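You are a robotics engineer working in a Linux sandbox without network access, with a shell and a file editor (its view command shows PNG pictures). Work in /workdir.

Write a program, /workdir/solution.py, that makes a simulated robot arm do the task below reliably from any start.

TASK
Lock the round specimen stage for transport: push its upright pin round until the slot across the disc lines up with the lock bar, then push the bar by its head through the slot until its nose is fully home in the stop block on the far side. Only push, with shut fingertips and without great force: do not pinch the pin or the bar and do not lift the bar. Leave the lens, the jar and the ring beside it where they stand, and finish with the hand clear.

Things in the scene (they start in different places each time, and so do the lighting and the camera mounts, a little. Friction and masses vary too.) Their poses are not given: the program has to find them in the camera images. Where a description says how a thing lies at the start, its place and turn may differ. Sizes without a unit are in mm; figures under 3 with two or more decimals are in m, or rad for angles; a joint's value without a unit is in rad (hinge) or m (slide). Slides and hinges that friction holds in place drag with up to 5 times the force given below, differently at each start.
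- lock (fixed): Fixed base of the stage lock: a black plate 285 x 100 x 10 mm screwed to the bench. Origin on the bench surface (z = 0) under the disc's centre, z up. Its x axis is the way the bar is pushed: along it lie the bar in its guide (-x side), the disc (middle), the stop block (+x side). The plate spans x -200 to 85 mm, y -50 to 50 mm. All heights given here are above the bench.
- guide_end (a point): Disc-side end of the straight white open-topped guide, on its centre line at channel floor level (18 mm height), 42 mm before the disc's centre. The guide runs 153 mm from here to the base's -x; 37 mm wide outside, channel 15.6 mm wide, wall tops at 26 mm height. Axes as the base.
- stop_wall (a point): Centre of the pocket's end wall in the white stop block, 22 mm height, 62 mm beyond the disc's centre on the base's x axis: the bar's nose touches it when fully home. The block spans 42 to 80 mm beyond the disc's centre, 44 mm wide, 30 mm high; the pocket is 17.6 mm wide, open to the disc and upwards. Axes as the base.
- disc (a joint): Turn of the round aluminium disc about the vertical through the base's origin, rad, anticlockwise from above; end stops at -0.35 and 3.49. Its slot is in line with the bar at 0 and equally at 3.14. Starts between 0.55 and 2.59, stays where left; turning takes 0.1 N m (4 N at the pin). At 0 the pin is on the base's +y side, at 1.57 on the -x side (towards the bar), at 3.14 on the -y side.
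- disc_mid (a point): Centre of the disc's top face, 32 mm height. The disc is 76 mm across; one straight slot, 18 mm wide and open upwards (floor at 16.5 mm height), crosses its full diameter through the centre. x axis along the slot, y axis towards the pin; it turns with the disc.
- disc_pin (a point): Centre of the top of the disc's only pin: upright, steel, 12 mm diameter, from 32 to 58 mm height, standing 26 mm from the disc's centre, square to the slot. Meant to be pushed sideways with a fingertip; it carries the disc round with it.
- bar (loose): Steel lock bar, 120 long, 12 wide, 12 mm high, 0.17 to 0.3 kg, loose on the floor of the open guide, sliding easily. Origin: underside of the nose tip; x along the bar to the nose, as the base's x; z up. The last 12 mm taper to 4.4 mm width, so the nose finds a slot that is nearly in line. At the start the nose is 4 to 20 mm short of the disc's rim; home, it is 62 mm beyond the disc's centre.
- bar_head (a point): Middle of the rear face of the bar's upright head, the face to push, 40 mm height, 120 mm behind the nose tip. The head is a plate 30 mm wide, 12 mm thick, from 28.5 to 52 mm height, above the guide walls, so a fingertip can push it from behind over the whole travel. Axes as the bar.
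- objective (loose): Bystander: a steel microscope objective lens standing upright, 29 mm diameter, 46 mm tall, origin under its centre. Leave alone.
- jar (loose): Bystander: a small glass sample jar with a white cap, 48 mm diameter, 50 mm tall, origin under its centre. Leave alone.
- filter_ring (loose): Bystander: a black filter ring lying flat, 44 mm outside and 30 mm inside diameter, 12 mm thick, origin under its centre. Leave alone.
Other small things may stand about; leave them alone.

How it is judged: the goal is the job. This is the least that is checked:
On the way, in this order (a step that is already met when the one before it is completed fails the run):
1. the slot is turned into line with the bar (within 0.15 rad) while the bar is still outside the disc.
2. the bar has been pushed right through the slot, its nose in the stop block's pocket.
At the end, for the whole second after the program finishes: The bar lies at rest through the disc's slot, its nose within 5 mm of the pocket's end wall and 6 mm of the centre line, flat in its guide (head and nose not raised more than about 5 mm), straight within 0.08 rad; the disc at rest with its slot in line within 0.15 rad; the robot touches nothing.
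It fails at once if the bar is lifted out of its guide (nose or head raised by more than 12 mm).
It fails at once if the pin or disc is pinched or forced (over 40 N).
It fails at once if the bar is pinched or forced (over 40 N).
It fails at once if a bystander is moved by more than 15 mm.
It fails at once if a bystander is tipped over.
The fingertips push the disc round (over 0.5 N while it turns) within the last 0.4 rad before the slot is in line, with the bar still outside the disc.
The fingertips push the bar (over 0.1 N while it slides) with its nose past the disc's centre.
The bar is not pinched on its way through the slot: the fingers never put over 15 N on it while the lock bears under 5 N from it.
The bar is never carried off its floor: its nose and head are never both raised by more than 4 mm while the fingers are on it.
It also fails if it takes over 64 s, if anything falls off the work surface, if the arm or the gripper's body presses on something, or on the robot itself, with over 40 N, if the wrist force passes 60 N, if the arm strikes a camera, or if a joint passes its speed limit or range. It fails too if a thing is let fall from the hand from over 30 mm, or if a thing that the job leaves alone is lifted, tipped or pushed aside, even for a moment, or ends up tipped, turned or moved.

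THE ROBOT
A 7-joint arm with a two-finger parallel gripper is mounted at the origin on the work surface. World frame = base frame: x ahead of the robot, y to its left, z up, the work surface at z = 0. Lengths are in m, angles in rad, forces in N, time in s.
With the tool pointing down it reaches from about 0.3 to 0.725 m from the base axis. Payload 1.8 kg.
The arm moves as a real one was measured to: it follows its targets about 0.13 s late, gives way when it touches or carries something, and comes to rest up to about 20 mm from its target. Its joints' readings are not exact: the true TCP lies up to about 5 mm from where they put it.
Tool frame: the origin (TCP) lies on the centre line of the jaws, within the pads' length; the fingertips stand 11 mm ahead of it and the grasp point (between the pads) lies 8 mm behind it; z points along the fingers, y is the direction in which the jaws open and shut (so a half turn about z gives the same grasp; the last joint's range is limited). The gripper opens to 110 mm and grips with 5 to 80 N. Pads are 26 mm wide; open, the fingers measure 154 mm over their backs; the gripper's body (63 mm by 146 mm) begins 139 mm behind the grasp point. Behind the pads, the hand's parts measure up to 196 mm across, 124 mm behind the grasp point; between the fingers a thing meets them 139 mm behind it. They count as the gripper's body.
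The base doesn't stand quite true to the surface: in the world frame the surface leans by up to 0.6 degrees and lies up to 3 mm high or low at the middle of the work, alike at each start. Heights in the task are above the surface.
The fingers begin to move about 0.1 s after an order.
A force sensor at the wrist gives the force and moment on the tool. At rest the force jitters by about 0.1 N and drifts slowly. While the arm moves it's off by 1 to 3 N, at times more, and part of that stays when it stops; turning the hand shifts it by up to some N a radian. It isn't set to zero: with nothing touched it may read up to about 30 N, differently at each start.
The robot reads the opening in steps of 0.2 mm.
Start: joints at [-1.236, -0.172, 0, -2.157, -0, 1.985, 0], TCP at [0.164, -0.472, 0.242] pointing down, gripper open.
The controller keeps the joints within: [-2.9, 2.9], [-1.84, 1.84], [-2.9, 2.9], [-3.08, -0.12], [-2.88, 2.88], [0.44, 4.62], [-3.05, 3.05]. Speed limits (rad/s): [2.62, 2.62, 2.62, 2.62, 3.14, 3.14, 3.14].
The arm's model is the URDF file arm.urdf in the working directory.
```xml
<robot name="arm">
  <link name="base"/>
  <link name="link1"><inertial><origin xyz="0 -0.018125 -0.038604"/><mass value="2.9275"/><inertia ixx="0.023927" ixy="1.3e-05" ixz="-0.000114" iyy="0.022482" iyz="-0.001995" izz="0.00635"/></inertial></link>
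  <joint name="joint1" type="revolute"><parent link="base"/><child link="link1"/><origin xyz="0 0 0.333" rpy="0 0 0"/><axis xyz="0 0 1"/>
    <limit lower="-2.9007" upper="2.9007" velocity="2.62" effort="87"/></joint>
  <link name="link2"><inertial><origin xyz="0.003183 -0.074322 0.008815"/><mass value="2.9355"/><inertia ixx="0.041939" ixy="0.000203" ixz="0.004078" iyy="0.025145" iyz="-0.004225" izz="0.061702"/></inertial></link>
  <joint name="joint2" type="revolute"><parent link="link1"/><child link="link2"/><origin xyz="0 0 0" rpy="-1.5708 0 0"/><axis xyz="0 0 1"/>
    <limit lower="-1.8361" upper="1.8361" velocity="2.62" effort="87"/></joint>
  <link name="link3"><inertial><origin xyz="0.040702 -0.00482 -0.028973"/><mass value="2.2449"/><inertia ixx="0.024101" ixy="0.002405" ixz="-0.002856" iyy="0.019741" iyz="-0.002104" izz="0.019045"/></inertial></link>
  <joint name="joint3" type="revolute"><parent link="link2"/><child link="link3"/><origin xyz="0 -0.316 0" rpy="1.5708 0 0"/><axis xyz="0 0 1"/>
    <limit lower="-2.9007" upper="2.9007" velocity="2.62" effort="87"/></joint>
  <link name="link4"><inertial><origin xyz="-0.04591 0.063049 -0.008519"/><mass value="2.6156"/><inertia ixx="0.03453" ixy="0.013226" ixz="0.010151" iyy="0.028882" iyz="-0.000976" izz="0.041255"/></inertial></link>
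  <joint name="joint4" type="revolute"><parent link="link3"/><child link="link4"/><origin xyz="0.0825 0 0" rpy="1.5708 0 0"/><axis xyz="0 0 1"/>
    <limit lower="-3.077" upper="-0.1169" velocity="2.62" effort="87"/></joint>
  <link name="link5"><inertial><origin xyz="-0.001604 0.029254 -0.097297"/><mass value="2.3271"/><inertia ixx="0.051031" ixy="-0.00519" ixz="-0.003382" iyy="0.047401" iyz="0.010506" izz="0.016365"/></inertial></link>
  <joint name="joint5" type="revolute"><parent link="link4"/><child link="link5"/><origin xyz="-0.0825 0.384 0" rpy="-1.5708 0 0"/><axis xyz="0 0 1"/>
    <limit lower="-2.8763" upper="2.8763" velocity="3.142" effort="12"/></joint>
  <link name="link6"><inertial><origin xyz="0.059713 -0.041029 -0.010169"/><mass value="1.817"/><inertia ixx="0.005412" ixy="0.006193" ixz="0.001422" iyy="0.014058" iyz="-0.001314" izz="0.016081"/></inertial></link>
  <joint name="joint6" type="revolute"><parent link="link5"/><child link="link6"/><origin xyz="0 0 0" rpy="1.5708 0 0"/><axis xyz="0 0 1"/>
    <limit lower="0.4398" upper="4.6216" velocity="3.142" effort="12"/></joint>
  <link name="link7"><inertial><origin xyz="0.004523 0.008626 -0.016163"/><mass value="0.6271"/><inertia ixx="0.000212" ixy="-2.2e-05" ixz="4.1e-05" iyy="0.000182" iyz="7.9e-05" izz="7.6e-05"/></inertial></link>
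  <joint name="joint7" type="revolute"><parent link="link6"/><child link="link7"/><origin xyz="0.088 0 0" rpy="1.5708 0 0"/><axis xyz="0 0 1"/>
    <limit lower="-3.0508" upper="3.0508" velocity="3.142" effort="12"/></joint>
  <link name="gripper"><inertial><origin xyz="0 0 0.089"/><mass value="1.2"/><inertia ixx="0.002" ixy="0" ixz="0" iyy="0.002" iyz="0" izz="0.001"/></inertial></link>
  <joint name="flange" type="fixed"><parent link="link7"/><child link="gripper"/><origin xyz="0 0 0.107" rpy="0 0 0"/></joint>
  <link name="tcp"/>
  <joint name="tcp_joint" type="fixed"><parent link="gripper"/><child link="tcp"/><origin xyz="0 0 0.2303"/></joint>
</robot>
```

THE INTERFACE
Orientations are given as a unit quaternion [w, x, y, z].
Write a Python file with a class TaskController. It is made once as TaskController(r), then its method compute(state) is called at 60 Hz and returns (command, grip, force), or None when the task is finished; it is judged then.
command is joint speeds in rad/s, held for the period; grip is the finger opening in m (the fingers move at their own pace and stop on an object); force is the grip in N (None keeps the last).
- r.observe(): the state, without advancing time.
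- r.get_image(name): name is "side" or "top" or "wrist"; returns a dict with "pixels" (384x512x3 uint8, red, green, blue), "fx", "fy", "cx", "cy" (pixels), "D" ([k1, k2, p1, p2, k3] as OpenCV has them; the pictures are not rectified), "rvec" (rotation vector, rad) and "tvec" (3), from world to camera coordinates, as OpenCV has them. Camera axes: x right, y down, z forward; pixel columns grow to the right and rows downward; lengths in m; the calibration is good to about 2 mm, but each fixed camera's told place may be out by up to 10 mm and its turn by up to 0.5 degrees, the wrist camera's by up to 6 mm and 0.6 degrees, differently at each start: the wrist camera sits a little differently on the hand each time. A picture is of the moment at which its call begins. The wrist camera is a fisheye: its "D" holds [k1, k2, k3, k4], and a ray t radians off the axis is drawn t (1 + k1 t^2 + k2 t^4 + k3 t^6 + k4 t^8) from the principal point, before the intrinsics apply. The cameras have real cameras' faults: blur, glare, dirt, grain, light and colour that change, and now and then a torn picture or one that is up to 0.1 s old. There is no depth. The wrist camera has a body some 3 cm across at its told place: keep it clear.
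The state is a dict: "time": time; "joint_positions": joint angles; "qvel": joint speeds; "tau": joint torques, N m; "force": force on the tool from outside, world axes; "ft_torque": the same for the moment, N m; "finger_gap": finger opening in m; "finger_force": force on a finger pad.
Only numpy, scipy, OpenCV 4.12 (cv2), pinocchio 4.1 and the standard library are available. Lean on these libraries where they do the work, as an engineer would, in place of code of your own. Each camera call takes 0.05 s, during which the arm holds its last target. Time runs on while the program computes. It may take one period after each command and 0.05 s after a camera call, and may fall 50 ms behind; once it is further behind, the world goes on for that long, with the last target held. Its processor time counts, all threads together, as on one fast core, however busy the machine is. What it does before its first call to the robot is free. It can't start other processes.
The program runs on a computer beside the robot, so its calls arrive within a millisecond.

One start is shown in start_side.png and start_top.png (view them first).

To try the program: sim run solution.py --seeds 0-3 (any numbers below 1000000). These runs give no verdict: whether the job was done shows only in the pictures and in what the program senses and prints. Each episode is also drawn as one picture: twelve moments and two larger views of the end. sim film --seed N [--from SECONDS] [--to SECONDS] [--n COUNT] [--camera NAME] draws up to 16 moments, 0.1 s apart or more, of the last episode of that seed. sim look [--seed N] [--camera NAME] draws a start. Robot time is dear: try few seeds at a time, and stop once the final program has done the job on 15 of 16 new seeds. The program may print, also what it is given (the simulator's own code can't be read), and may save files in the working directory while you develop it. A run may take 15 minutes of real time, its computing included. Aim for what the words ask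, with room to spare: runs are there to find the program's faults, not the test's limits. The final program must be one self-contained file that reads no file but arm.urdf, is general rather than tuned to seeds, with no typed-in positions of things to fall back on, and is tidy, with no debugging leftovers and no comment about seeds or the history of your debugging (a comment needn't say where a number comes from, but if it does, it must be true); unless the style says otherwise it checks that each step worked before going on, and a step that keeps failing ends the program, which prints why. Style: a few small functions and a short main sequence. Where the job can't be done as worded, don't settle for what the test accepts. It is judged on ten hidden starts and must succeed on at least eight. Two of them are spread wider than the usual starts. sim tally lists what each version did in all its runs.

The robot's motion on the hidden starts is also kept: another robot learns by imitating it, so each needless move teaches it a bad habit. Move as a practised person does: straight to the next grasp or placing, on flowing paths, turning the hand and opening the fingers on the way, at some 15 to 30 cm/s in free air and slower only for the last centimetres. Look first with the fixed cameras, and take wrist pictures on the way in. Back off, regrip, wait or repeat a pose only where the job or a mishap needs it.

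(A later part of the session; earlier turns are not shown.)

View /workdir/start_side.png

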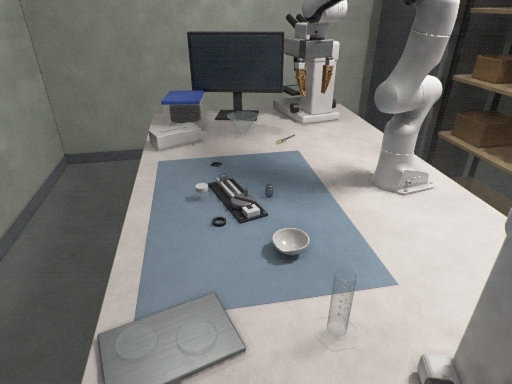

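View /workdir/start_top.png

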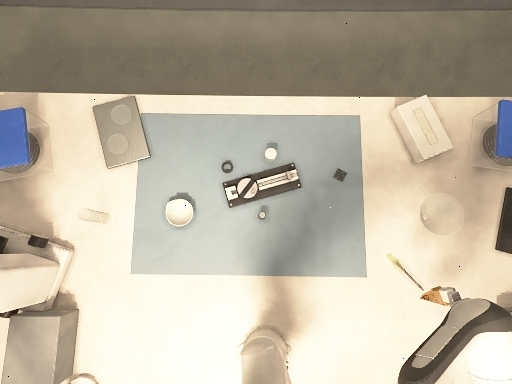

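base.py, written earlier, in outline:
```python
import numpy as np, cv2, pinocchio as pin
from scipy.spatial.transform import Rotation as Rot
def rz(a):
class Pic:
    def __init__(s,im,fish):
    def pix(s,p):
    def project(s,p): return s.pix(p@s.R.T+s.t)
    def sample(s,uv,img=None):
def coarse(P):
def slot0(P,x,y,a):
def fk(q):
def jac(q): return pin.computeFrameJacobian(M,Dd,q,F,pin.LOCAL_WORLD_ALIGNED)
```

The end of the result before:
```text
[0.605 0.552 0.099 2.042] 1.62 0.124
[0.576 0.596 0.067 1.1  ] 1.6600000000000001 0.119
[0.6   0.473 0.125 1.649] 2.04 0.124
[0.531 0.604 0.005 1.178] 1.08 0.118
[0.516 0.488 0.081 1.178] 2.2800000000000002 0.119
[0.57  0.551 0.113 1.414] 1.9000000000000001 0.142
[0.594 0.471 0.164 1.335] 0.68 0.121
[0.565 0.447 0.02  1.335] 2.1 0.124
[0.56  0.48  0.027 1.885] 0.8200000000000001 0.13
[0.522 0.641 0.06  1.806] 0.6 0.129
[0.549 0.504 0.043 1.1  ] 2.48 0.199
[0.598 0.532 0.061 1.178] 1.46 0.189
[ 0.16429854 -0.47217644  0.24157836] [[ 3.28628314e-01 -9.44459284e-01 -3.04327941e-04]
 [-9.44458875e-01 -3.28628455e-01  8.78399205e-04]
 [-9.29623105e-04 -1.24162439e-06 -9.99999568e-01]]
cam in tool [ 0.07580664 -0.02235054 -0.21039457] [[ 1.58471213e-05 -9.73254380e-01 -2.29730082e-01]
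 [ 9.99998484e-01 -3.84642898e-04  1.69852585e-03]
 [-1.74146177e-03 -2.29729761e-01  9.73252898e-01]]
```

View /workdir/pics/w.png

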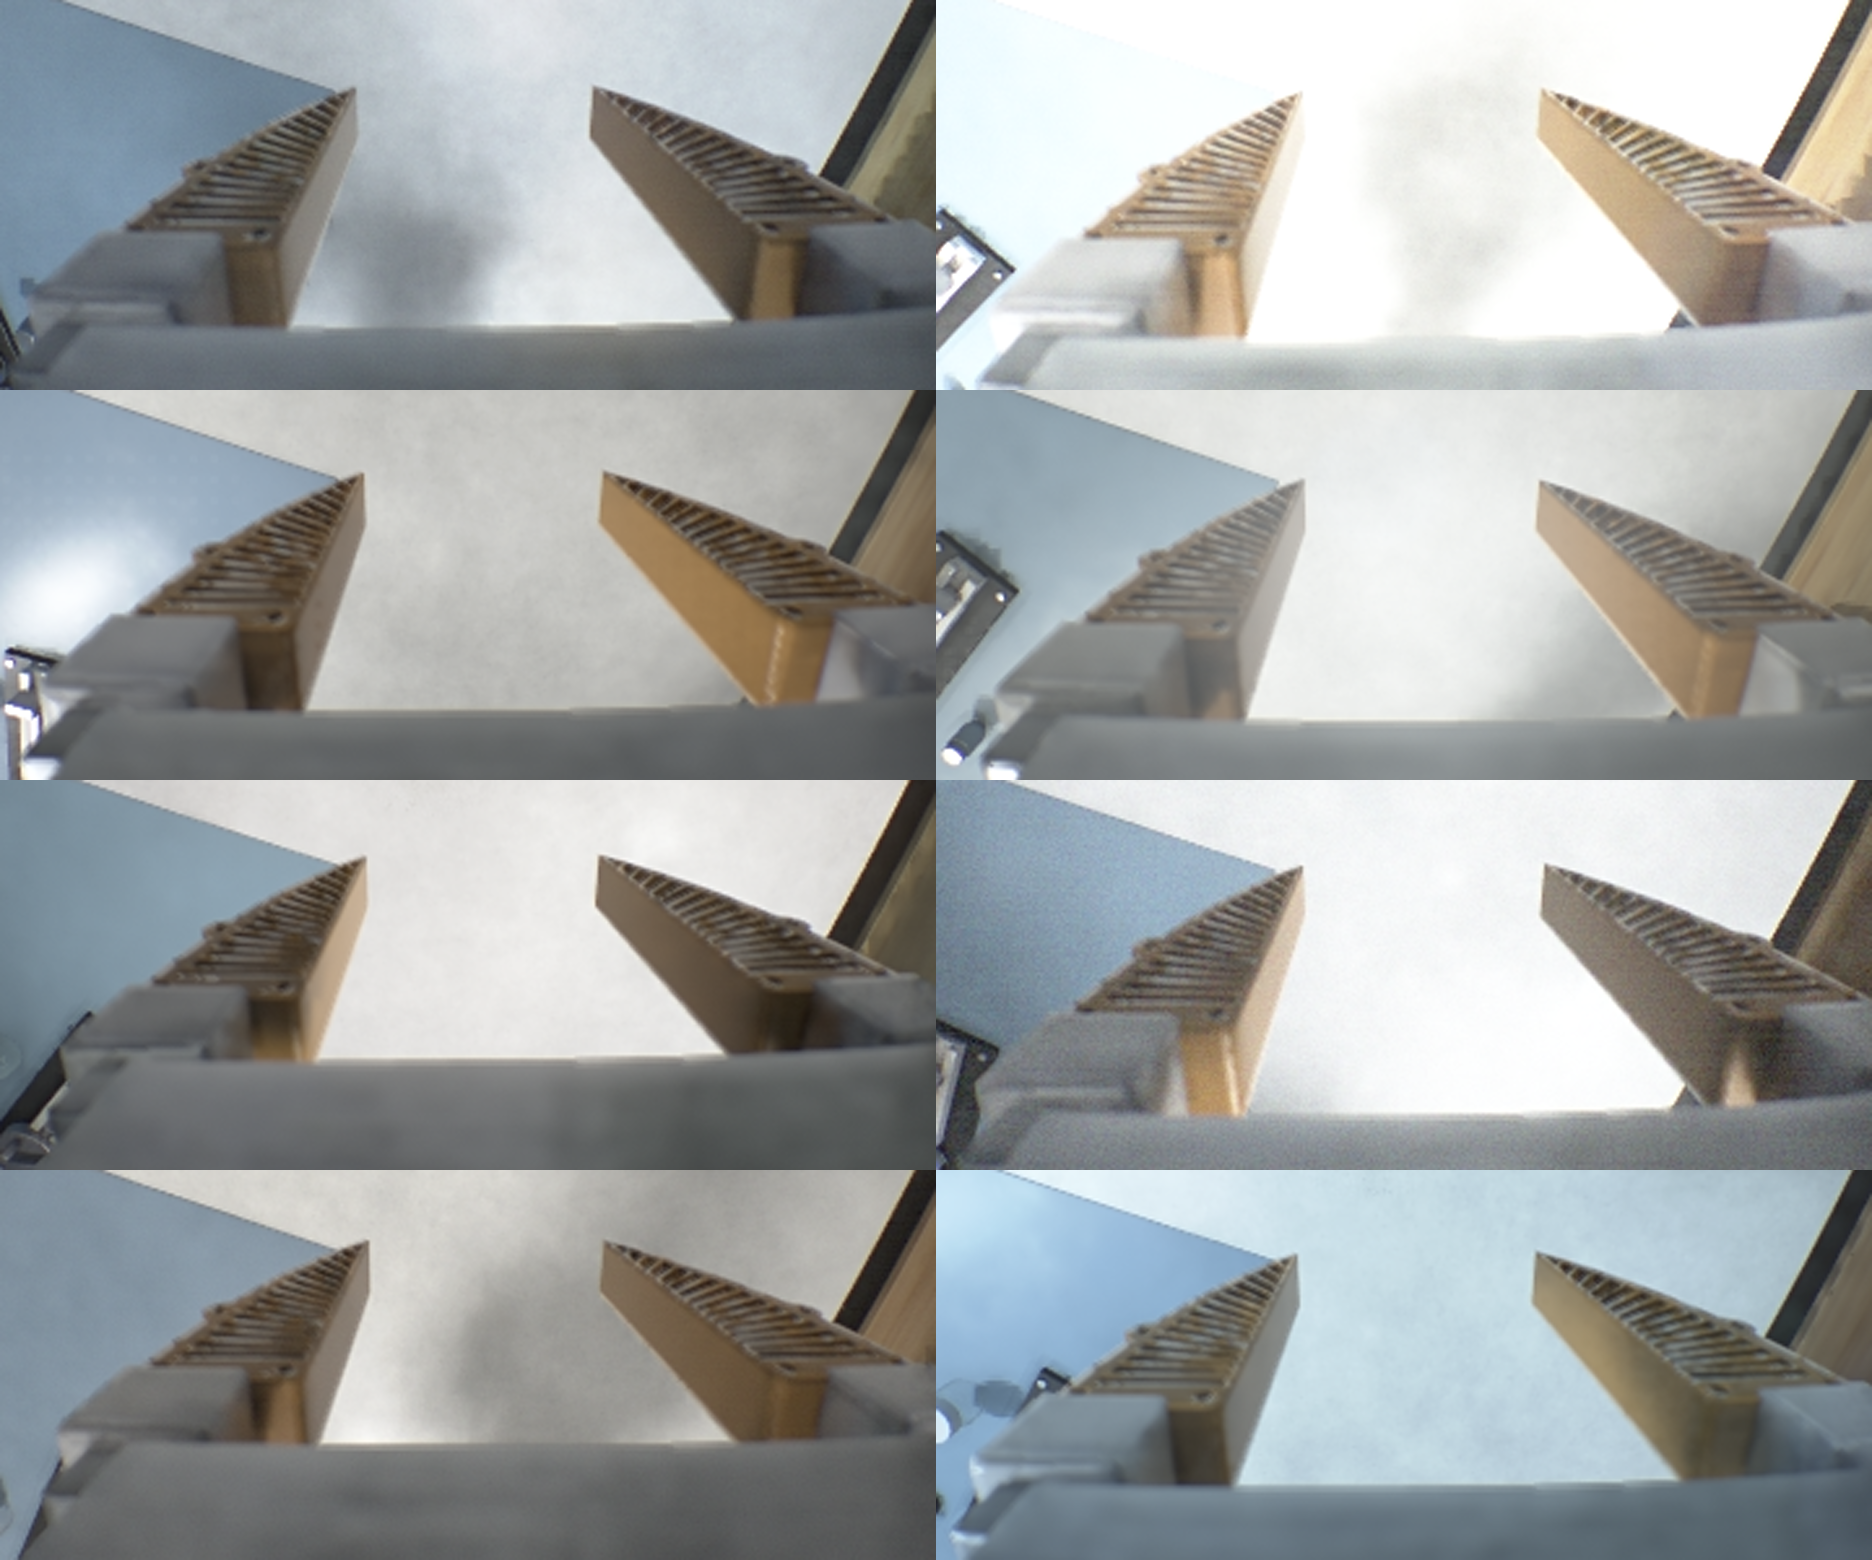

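```bash
cd /workdir; (cat base.py; cat <<'E'
import pickle,time
class TaskController:
    def __init__(s,r):
        s.r=r;s.g=s.main();s.log=[];s.pics=[]
    def compute(s,st):
        s.st=st
        try: return next(s.g)
        except StopIteration:
            pickle.dump((s.log,s.pics,s.top,s.b),open(f'data/probe_{int(s.b[1]*1e3)}_{int(s.b[2]*1e3)}.pkl','wb'));print(s.b)
    def go(s,p1,y1,T):
        p0,y0=s.p,s.y;n=int(T/DT)
        for i in range(1,n+1):
            u=i/n;u=u**3*(10-15*u+6*u*u)
            s.p=p0+(p1-p0)*u;s.y=y0+(y1-y0)*u
            p,R=fk(s.q);J=jac(s.q)
            e=np.r_[s.p-p,pin.log3(down(s.y)@R.T)]
            Ji=np.linalg.pinv(J);dq=Ji@e+(np.eye(7)-Ji@J)@(np.array([0,0,-s.q[2],0,0,0,0])*.05)
            s.q=s.q+dq;s.log.append((s.st,s.q.copy(),s.p.copy(),s.y))
            yield dq/DT,0.,20.
    def snap(s):
        st=s.r.observe();s.pics.append((st,{n:s.r.get_image(n) for n in ('wrist','side','top')}))
    def main(s):
        s.top=s.r.get_image('top');s.snap();s.b=_,x,y,a=coarse(Pic(s.top,False))
        s.q=s.st['joint_positions'].copy();s.p,R=fk(s.q);s.y=np.arctan2(R[1,0],R[0,0])
        c=np.array([x,y,0]);L=rz(a);yw=a-np.pi/2
        for p,yy,T in (([-.02,0,.15],0,3),([-.02,0,.09],0,.8),([-.02,0,.085],-1.,1.2),([-.02,0,.085],1.,1.8),([-.01,-.026,.085],0,1.2),([-.01,.026,.085],0,1.),([-.18,0,.085],0,1.2),([-.07,0,.085],0,2.5)):
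            yield from s.go(c+L@p,yw+yy,T);yield from s.go(s.p,s.y,.6);s.snap()
E
) > probe.py; sim run probe.py --seeds 0-2; ls pics data
```

```text
seed 0: ran (20.2 s)
  peaks (forces smoothed over 0.04 s; joint_speed as a share of its limit): {'wrist_N': 1.6, 'joint_speed': 0.64}
  printed:
    (0.5755255818367004, np.float64(0.5961044537350243), np.float64(0.06723287514083161), np.float64(1.0995574287564276))
seed 1: ran (20.2 s)
  peaks (forces smoothed over 0.04 s; joint_speed as a share of its limit): {'wrist_N': 1.44, 'joint_speed': 0.64}
  printed:
    (0.605246365070343, np.float64(0.5518955462649765), np.float64(0.09923287514083165), np.float64(2.0420352248333655))
seed 2: ran (20.2 s)
  peaks (forces smoothed over 0.04 s; joint_speed as a share of its limit): {'wrist_N': 1.62, 'joint_speed': 0.64}
  printed:
    (0.5311769843101501, np.float64(0.604004297360993), np.float64(0.005123073119399392), np.float64(1.1780972450961724))
seed 0 drawn, picture: /workdir/pics/film_15_0.png
seed 1 drawn, picture: /workdir/pics/film_15_1.png
seed 2 drawn, picture: /workdir/pics/film_15_2.png
3 run
data:
probe_551_99.pkl
probe_596_67.pkl
probe_604_5.pkl
start_1799216522736582283.pkl
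start_1799216523306841619.pkl
start_1799216523625660050.pkl
start_1799216524723886945.pkl
start_1799216533227538168.pkl
start_1799216534616370525.pkl
start_1799216535663503753.pkl
start_1799216535842870262.pkl
start_1799216544146954597.pkl
start_1799216545970120289.pkl
start_1799216546477643308.pkl
start_1799216547274238851.pkl

pics:
film_15_0.png
film_15_1.png
film_15_2.png
look_1.png
look_2.png
s.png
t.png
w.png
```

```bash
cd /workdir; cat > t2.py <<'E'
from base import *
import pickle,glob,time
np.set_printoptions(precision=1,suppress=True,linewidth=200)
for k,f in enumerate(sorted(glob.glob('data/probe_*'))):
    log,pics,top,b=pickle.load(open(f,'rb'))
    for st,q,p,y in log[::20 if k==0 else 60]:
        pm,R=fk(st['joint_positions']);print('%.2f'%st['time'],p*1e3,(pm-p)*1e3,pin.log3(R@down(y).T)*1e3,(st['joint_positions']-q)*1e3,st['force'],st['finger_gap'])
    L=[cv2.resize(im['wrist']['pixels'][80:310,110:410,::-1],None,fx=2.1,fy=2.1,interpolation=cv2.INTER_CUBIC) for st,im in pics]
    cv2.imwrite(f'pics/w{k}.png',np.vstack([np.hstack(L[i:i+3]) for i in (0,3,6)]))
E
python3 t2.py
```

View /workdir/pics/w0.png

View /workdir/pics/film_15_0.png

```text
0.00 [ 164.3 -472.2  241.6] [-0. -0.  0.] [ 0.9  0.3 -0. ] [-0.   0.9  0.   1.2 -0.  -1.2  0. ] [ 0.6 -4.5 -2. ] 0.110595
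0.53 [ 169.5 -464.9  240.4] [-4.7 -6.8  0.9] [  1.5   0.8 -21.1] [-8.5 15.7 -4.5 19.3 -1.2 -5.3  8.7] [-0.1 -4.4 -1.7] 0.03066
0.87 [ 196.6 -427.1  234.1] [-15.2 -28.1  -1.2] [ 16.6  11.3 -77.3] [-35.1  80.4 -13.5  84.1  -9.5 -23.6  33.5] [-0.  -5.1 -2.5] 0.000438
1.20 [ 250.8 -351.4  221.6] [-25.5 -47.9   2. ] [  17.7   27.9 -128.3] [-72.6 112.3 -21.9 117.7 -31.9 -36.   51.6] [ 0.2 -5.2 -2.4] 0.000438
1.53 [ 325.7 -246.9  204.3] [-30.4 -55.    5.9] [   9.3   29.3 -164.5] [-112.3   69.5  -25.7   80.5  -37.4  -40.1   50.8] [ 0.1 -4.  -1.7] 0.000438
1.87 [ 407.6 -132.6  185.4] [-35.6 -53.1   8.2] [ -10.6   19.5 -173.8] [-122.2  -35.6  -16.6   -7.7  -20.3  -41.6   45.6] [ 0.7 -3.7  0.4] 0.000438
2.20 [481.  -30.3 168.5] [-42.  -41.6  10.3] [ -15.4   -7.3 -156.1] [-104.6 -138.    10.2 -110.    26.   -15.3   40.2] [ 1.5 -2.6 -3.2] 0.000438
2.53 [532.6  41.8 156.5] [-32.4 -23.    6.9] [   6.4   -5.5 -112.5] [ -94.7 -114.1   46.1 -113.3   42.7    8.5   37.7] [ 0.8 -2.3 -1.8] 0.000438
2.87 [557.   75.9 150.9] [-16.5  -6.    0. ] [ 15.3   0.4 -57.9] [-66.7 -50.3  50.9 -65.1  25.1  17.   28.2] [ 1.2 -2.6 -2.2] 0.000438
3.20 [561.   81.4 150. ] [-4.5  3.7 -3.2] [ 17.3  -2.4 -21.8] [-43.8 -11.   43.8 -25.3  16.5  18.9  12.1] [ 1.3 -3.3 -2.2] 0.000438
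3.53 [561.   81.4 150. ] [-2.7  1.9 -2.8] [ 13.2  -4.7 -16.6] [-34.8  -8.8  33.3 -21.2  11.6  18.8   8.3] [ 0.5 -3.5 -2. ] 0.000438
4.02 [561.   81.4 149.4] [-2.7  1.3 -2.3] [  9.9  -4.9 -15.2] [-23.8  -9.3  22.8 -20.5   8.6  17.5   9.2] [ 0.7 -3.4 -2.1] 0.000438
4.35 [561.   81.4 117.7] [-3.5  0.8 22.9] [  8.    2.4 -15.3] [-25.  -38.3  23.8  13.    8.  -52.7   9.1] [ 0.5 -3.6 -0.6] 0.000438
4.68 [561.   81.4  90.1] [-2.2  1.1  7.7] [  7.7   9.9 -15.5] [-22.4 -10.6  21.2   9.9   7.3 -29.2   9.2] [ 1.1 -3.9 -3.1] 0.000438
5.02 [561.   81.4  90. ] [-1.9  1.  -4.2] [  6.6  13.9 -15.1] [-21.1  11.8  20.    7.3   6.1  -8.4   9.5] [ 0.8 -3.9 -1.5] 0.000438
5.35 [561.   81.4  90. ] [-1.7  1.  -4.2] [  6.   13.3 -14.8] [-20.4  11.8  19.4   7.3   5.4  -7.8   9.8] [ 0.9 -3.7 -1.8] 0.000438
5.83 [561.   81.4  89.2] [-1.5 -0.6 -3.5] [  5.5  12.7 112.3] [ -29.5   10.6   26.4    7.9    1.8   -9.6 -117.2] [ 0.8 -3.7 -1.8] 0.000438
6.17 [561.   81.4  86.9] [-1.1 -2.1 -1. ] [  1.3  11.7 247.7] [ -35.3    6.7   31.9    9.6   -6.5  -14.4 -247.3] [ 1.  -4.1 -1.9] 0.000438
6.50 [561.   81.4  85.1] [-0.9 -2.   0.8] [ -3.7  10.9 148.8] [ -19.7    3.9   18.2   10.8   -8.9  -17.8 -144.5] [ 1.1 -4.3 -2.2] 0.000438
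6.83 [561.   81.4  85. ] [-1.  -2.1  0.8] [-4.5 10.5 28.2] [ -2.4   3.8   0.4  10.5  -4.3 -17.7 -27.3] [ 0.9 -3.9 -2.3] 0.000438
7.17 [561.   81.4  85. ] [-1.  -2.1  0.7] [-4.6 10.5 18.7] [  9.4   3.8 -11.8  10.4  -1.  -17.7 -20. ] [ 1.1 -4.1 -2. ] 0.000438
7.65 [561.   81.4  85. ] [-1.  -2.   0.7] [ -4.7  10.5 -11. ] [ 19.1   3.8 -21.5  10.4   1.7 -17.7   7.9] [ 1.  -4.3 -1.9] 0.000438
7.98 [561.   81.4  85. ] [-1.4  0.9  0.7] [  -2.4   10.8 -188.5] [ 33.9   3.8 -32.7  10.4   9.2 -17.6 184. ] [ 0.8 -4.1 -1.4] 0.000438
8.32 [561.   81.4  85. ] [-1.3  1.3  0.8] [   3.7   12.4 -322. ] [ 35.7   3.5 -37.2  10.4  19.9 -17.2 307.6] [ 0.3 -4.1 -2.1] 0.000438
8.65 [561.   81.4  85. ] [-1.3  2.3  1. ] [  10.5   13.6 -305.6] [ 25.6   3.2 -28.1  10.3  26.6 -16.6 285.4] [ 0.4 -3.6 -2.1] 0.000438
8.98 [561.   81.4  85. ] [-1.2  2.8  1. ] [  13.2   12.6 -154.7] [  9.5   3.3 -11.5  10.3  24.2 -16.2 136.3] [ 0.3 -3.7 -2.1] 0.000438
9.32 [561.   81.4  85. ] [-1.1  2.8  1. ] [ 13.9  11.6 -31.2] [-16.2   3.6  14.8  10.3  17.1 -16.1  17.8] [ 0.2 -3.3 -2.1] 0.000438
9.65 [561.   81.4  85. ] [-1.1  2.4  1. ] [ 12.4  11.3 -17.9] [-27.    3.8  25.8  10.3  11.9 -16.    8. ] [ 0.4 -3.6 -1.9] 0.000438
10.13 [561.3  81.7  85. ] [-1.3  1.5  0.9] [ 9.4 10.7 -0.1] [-24.3   2.9  22.9   9.    8.5 -15.5  -7.5] [ 0.1 -3.5 -1.8] 0.000438
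10.47 [567.   88.1  85. ] [-6.5 -5.7  0.9] [  6.7   8.7 186.8] [ -43.   -14.3   32.3  -15.8    0.5   -6.9 -198.5] [ 0.6 -3.8 -2. ] 0.000438
10.80 [576.1  98.2  85. ] [-11.8  -6.9   0.6] [  0.3   4.2 235. ] [ -39.   -31.7   31.5  -42.7  -10.1    7.2 -236.8] [-0.2 -2.9 -2.2] 0.000438
11.13 [579.6 102.1  85. ] [-5.9 -3.4 -0.5] [-3.1 -2.4 78.3] [-15.2 -17.7  13.4 -27.8  -9.8  12.3 -74.1] [ 0.7 -3.4 -2. ] 0.000438
11.47 [579.6 102.1  85. ] [-3.8 -2.9 -1.2] [-3.1 -3.2 21.8] [ -0.4 -11.5  -1.8 -21.1  -4.6  12.3 -21. ] [ 1.  -3.8 -2. ] 0.000438
11.80 [579.6 102.1  85. ] [-3.8 -2.9 -1.1] [-3.1 -3.3 18.4] [  8.7 -11.5 -11.2 -21.   -1.4  12.2 -19.8] [ 0.7 -3.9 -2. ] 0.000438
12.28 [568.7  96.6  85. ] [ 7.1  2.3 -1.2] [-3.1 -3.3 17.5] [ 17.9  19.4 -15.   24.    0.3  -1.9 -14.3] [ 0.9 -3.7 -1.9] 0.000438
12.62 [541.9  82.9  85. ] [20.4  6.5 -8.4] [-5.6 14.7  4.9] [ 20.9  80.5 -14.2  93.3   1.2 -28.3   1.6] [ 1.5 -3.5 -1.8] 0.000438
12.95 [533.3  78.5  85. ] [ 7.1  0.8 -6.8] [-4.4 17.5 -7.7] [ 17.3  43.4 -17.3  44.1   2.2 -18.7   6.5] [ 0.6 -3.6 -1.3] 0.000438
13.28 [533.3  78.5  85. ] [ 3.3  0.5 -5.2] [-3.4 15.1 -7.6] [ 19.5  29.  -19.2  28.1   2.8 -14.7   6.1] [ 1.  -3.5 -1.9] 0.000438
13.77 [533.6  78.1  85. ] [ 3.   1.  -5.3] [-2.9 15.  -7.7] [ 18.9  28.3 -17.9  27.    3.1 -14.    6.7] [ 1.  -3.6 -1.9] 0.000438
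14.10 [556.4  46.3  85. ] [-17.5  23.9  -4.8] [-2.3 12.3 -8.9] [ 44.3 -21.7   2.5 -41.6  -2.1   7.5  57.1] [ 0.  -2.3 -2.3] 0.000438
14.43 [606.  -22.7  85. ] [-31.3  32.9   4.1] [ -5.2 -15.7  -6.7] [  52.2 -102.4    7.  -142.   -15.2   55.5   74.4] [ 0.2 -3.  -2. ] 0.000438
14.77 [632.8 -60.   85. ] [-14.    4.7   0.6] [-14.9 -13.9  -9.1] [ 20.4 -52.3  -8.8 -82.8 -16.3  45.5  30.5] [ 1.5 -4.4 -2.4] 0.000438
15.10 [633.6 -61.1  85. ] [-1.4 -4.9 -3.7] [-16.1  -9.1  -8.2] [ 18.9  -5.7 -22.  -22.4  -9.   27.1  12.2] [ 0.8 -4.5 -1.9] 0.000438
15.43 [633.6 -61.1  85. ] [-0.8 -1.2 -3.2] [-12.  -9.  -4.] [ 22.   -5.6 -21.  -20.6  -4.2  24.9   9.2] [ 0.8 -3.8 -1.8] 0.000438
15.92 [633. -60.  85.] [-0.2 -2.3 -3.2] [-9.1 -9.2 -5. ] [ 18.4  -3.5 -20.1 -17.4  -1.   23.7   5.3] [ 0.7 -3.6 -2.1] 0.000438
16.25 [628.6 -51.3  85. ] [ 4.5 -6.5 -3.3] [-6.3 -9.2  0.8] [ 10.5  10.8 -19.4   4.7   2.3  15.7  -9.8] [ 0.6 -3.8 -2.2] 0.000438
16.58 [619.5 -33.4  85. ] [ 12.7 -12.3  -5. ] [ 0.7 -5.8 13.1] [ -9.8  39.3  -9.7  44.9   5.9   0.2 -35.6] [ 0.8 -4.  -2. ] 0.000438
16.92 [607.4  -9.7  85. ] [ 13.9 -13.7  -8.3] [ 6.4  8.8 13.3] [-20.2  58.   -4.   66.7   8.8 -17.9 -43.2] [ 1.4 -4.  -1.8] 0.000438
17.25 [595.7  13.3  85. ] [ 11.9 -10.7  -6.5] [ 8.  13.7 13.2] [-18.9  51.9  -2.5  62.5  10.3 -24.4 -41.5] [ 0.8 -3.8 -2.3] 0.000438
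17.58 [587.4  29.6  85. ] [ 9.  -7.  -6.5] [ 7.9 14.7 13. ] [-15.5  44.3  -0.5  50.2  10.2 -20.4 -36. ] [ 1.  -3.5 -2.1] 0.000438
17.92 [584.   36.3  85. ] [ 6.1 -2.8 -6.5] [ 7.3 14.9 13.5] [-12.2  36.7   3.6  38.8   8.7 -16.7 -28.2] [ 1.1 -3.4 -2. ] 0.000438
18.25 [583.7  36.9  85. ] [ 4.6 -0.9 -6.4] [ 7.2 14.8 14.1] [-14.   32.9   9.   33.2   6.9 -14.8 -24.2] [ 1.  -4.1 -1.8] 0.000438
18.58 [583.7  36.9  85. ] [ 4.6 -0.8 -6.4] [ 7.2 14.7 14.3] [-17.3  32.9  12.6  33.1   5.7 -14.6 -23.3] [ 0.9 -4.  -1.8] 0.000438
0.00 [ 164.3 -472.2  241.6] [-0. -0.  0.] [ 0.9  0.3 -0. ] [-0.   0.9  0.   1.2 -0.  -1.2  0. ] [ 2.5  4.6 -7.7] 0.110595
1.20 [ 256.5 -358.4  221.6] [-28.2 -45.6   1.8] [ 19.6  23.2 -34.3] [-68.2  99.9 -28.8 106.8 -30.3 -36.2 -45.3] [ 2.6  4.7 -8.2] 0.000438
2.20 [501.8 -55.8 168.5] [-44.9 -36.9  10.2] [ -5.2  -6.8 -50.8] [-107.4 -139.8   14.6 -118.3   44.9   -8.9  -72.8] [ 0.7  4.9 -7.8] 0.000438
3.20 [587.   49.4 150. ] [-3.1  3.5 -3.8] [20.6 -7.8  7.5] [-44.6 -10.8  42.6 -28.6  16.9  26.6 -19.2] [ 1.9  4.5 -7.9] 0.000438
4.35 [587.   49.4 117.7] [-3.1 -0.7 22.3] [5.5 0.9 5.1] [-25.6 -36.3  23.2  11.5   2.9 -48.3  -9.5] [ 1.6  4.1 -7.2] 0.000438
5.35 [587.   49.4  90. ] [-1.7 -0.8 -4.5] [ 3.2 13.4  4.7] [-21.1  12.3  18.9   8.   -0.9  -8.8  -6.9] [ 1.8  4.8 -7.4] 0.000438
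6.50 [587.   49.4  85.1] [-1.  -4.1  0.5] [-12.4  11.9 152.8] [ -19.8    4.5   19.1   11.4  -22.9  -18.5 -138.9] [ 1.8  4.7 -8. ] 0.000438
7.65 [587.   49.4  85. ] [-1.1 -3.7  0.5] [-12.1  10.7  -8.1] [ 22.    4.8 -24.1  11.1  -6.5 -18.2  11.1] [ 2.5  4.6 -7.9] 0.000438
8.65 [587.   49.4  85. ] [-1.5  2.4  0.7] [  11.2   14.1 -305.8] [ 27.6   3.5 -30.5  10.8  29.2 -17.4 284.3] [ 1.7  3.  -8.5] 0.000438
9.65 [587.   49.4  85. ] [-1.   1.5  0.7] [  9.3  10.7 -16. ] [-28.4   4.6  27.7  10.8   4.1 -16.3  11.5] [ 1.5  3.6 -7.7] 0.000438
10.80 [609.5  47.1  85. ] [-13.5  -4.6   0.6] [-11.2   2.1 239.5] [ -34.5  -37.3   35.7  -53.3  -30.5   15.  -220.5] [ 0.8  3.5 -7.6] 0.000438
11.80 [614.7  46.5  85. ] [-2.2 -4.4 -1.9] [-12.3  -9.5  20.8] [ 19.3 -10.6 -21.8 -24.1  -8.1  22.1 -17.1] [ 1.9  4.7 -7.7] 0.000438
12.95 [568.4  70.1  85. ] [ 7.3 -2.9 -6.9] [-0.5 17.2 15.4] [ -6.4  42.   -0.8  45.2   1.9 -20.3 -23.9] [ 1.5  4.4 -7.6] 0.000438
14.10 [555.9  32.4  85. ] [13.5 28.2 -7.2] [-2.1 16.2  5.4] [ 32.4  65.3  15.8  76.3  -3.9 -27.3  45.4] [ 1.9  6.4 -6.9] 0.000438
15.10 [514.4 -93.1  85. ] [ 2.8 -3.6 -6. ] [-4.2 18.5 -9.8] [ 26.1  32.7 -28.7  29.8  -3.9 -14.7  10.3] [ 1.8  5.  -7.5] 0.000438
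16.25 [519.4 -83.3  85. ] [-0.5 -5.8 -6.1] [ 0.6 16.6  2.6] [ 13.   24.2 -23.1  18.1   0.8 -10.5 -13.1] [ 1.9  4.1 -7.7] 0.000438
17.25 [552.3 -18.7  85. ] [-10.7 -11.6   0.6] [ 3.7 -6.  13.8] [-22.3 -31.8  -1.7 -43.6   7.3  17.6 -42.8] [ 1.4  4.5 -7.6] 0.000438
18.25 [564.3   4.9  85. ] [-2.4 -1.  -1.4] [  5.6 -10.8  15.4] [-19.3 -11.8  15.3 -23.9   4.2  22.9 -22.6] [ 1.7  4.4 -7.7] 0.000438
0.00 [ 164.3 -472.2  241.6] [-0. -0.  0.] [ 0.9  0.3 -0. ] [-0.   0.9  0.   1.2 -0.  -1.2  0. ] [-0.2 -1.6 -6.7] 0.110595
1.20 [ 258.6 -372.1  221.6] [-29.7 -40.7   1.6] [ 17.7  22.7 -40.1] [-65.1  83.8 -26.3  92.5 -27.3 -36.  -36.4] [-1.6 -2.5 -6.8] 0.000438
2.20 [ 509.2 -105.9  168.5] [-45.1 -30.7   9.6] [ -2.6  -4.6 -56.9] [ -99.8 -126.    14.  -112.6   37.2   -4.7  -52.8] [-0.6 -0.5 -7.5] 0.000438
3.20 [596.4 -13.4 150. ] [-2.6  4.1 -3.7] [ 19.3 -10.    4.2] [-40.7 -11.   39.7 -28.7  15.8  26.5 -14.4] [-0.1 -1.5 -6.6] 0.000438
4.35 [596.4 -13.4 117.7] [-3.2 -0.  22.2] [5.2 0.3 1.8] [-24.4 -35.8  22.8  11.2   1.9 -47.5  -4.9] [-0.5 -1.5 -5.8] 0.000438
5.35 [596.4 -13.4  90. ] [-1.6 -0.3 -4.6] [ 4.3 12.7  1.5] [-20.4  12.6  19.    8.4  -1.8  -8.6  -2.4] [-0.2 -1.5 -6.4] 0.000438
6.50 [596.4 -13.4  85.1] [-1.4 -4.   0.5] [-12.3  13.1 153.5] [ -19.4    4.9   19.3   11.8  -24.8  -18.3 -138. ] [-0.3 -2.1 -6.7] 0.000438
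7.65 [596.4 -13.4  85. ] [-1.4 -3.4  0.4] [-11.2  11.9  -8. ] [ 22.5   5.2 -24.4  11.4  -6.1 -18.1  11.1] [-0.4 -1.9 -6.6] 0.000438
8.65 [596.4 -13.4  85. ] [-1.1  2.7  0.7] [  12.5   12.6 -305.7] [ 28.4   3.7 -31.2  11.1  29.8 -17.2 284.3] [ 0.2 -2.  -6.7] 0.000438
9.65 [596.4 -13.4  85. ] [-0.7  1.4  0.6] [  9.2   9.5 -15.2] [-28.5   5.   28.4  11.    1.5 -16.1  12.9] [-0.4 -1.8 -6.5] 0.000438
10.80 [618.9 -13.9  85. ] [-13.8  -4.    0.5] [-11.1   2.6 239.8] [ -36.1  -37.8   36.6  -54.7  -31.6   16.7 -221.5] [-0.7 -1.8 -6.1] 0.000438
11.80 [624.2 -14.1  85. ] [-2.2 -3.9 -2. ] [-12.9  -9.2  20.6] [ 19.5 -10.4 -21.8 -24.5  -7.   23.5 -17.3] [-0.5 -1.5 -6.5] 0.000438
12.95 [576.2   5.8  85. ] [ 7.4 -2.9 -6.7] [ 0.6 16.8 15.8] [  0.5  42.8  -6.   46.9   2.8 -21.  -23. ] [-0.1 -1.8 -6.5] 0.000438
14.10 [566.7 -32.7  85. ] [11.3 29.  -6.7] [ 0.2 15.6  4.8] [ 37.6  49.5  13.9  55.7  -3.2 -21.8  48.7] [ 0.8 -0.2 -6.6] 0.000438
15.10 [ 535.1 -161.2   85. ] [ 2.7 -5.1 -6.2] [-6.6 18.4 -8.4] [ 24.3  32.9 -27.1  31.8  -6.6 -14.9  10.9] [-0.9 -1.1 -6.5] 0.000438
16.25 [ 539.3 -151.    85. ] [ 1.1 -6.7 -6.4] [ 1.4 15.9  3.7] [ 12.   29.8 -22.1  27.3   2.2 -13.1 -14.8] [-0.1 -2.  -6.7] 0.000438
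17.25 [567.1 -84.   85. ] [ -8.7 -10.3  -4.3] [ 8.4  7.4 13.3] [-21.7  -4.9  -1.8 -17.6  10.3   3.9 -43.8] [ 0.  -1.4 -6.8] 0.000438
18.25 [577.2 -59.5  85. ] [-4.5  0.1 -1.1] [ 7.3 -3.6 14.8] [-17.5 -12.   13.8 -21.5   6.5  12.1 -23.2] [-0.1 -1.5 -6.2] 0.000438
```

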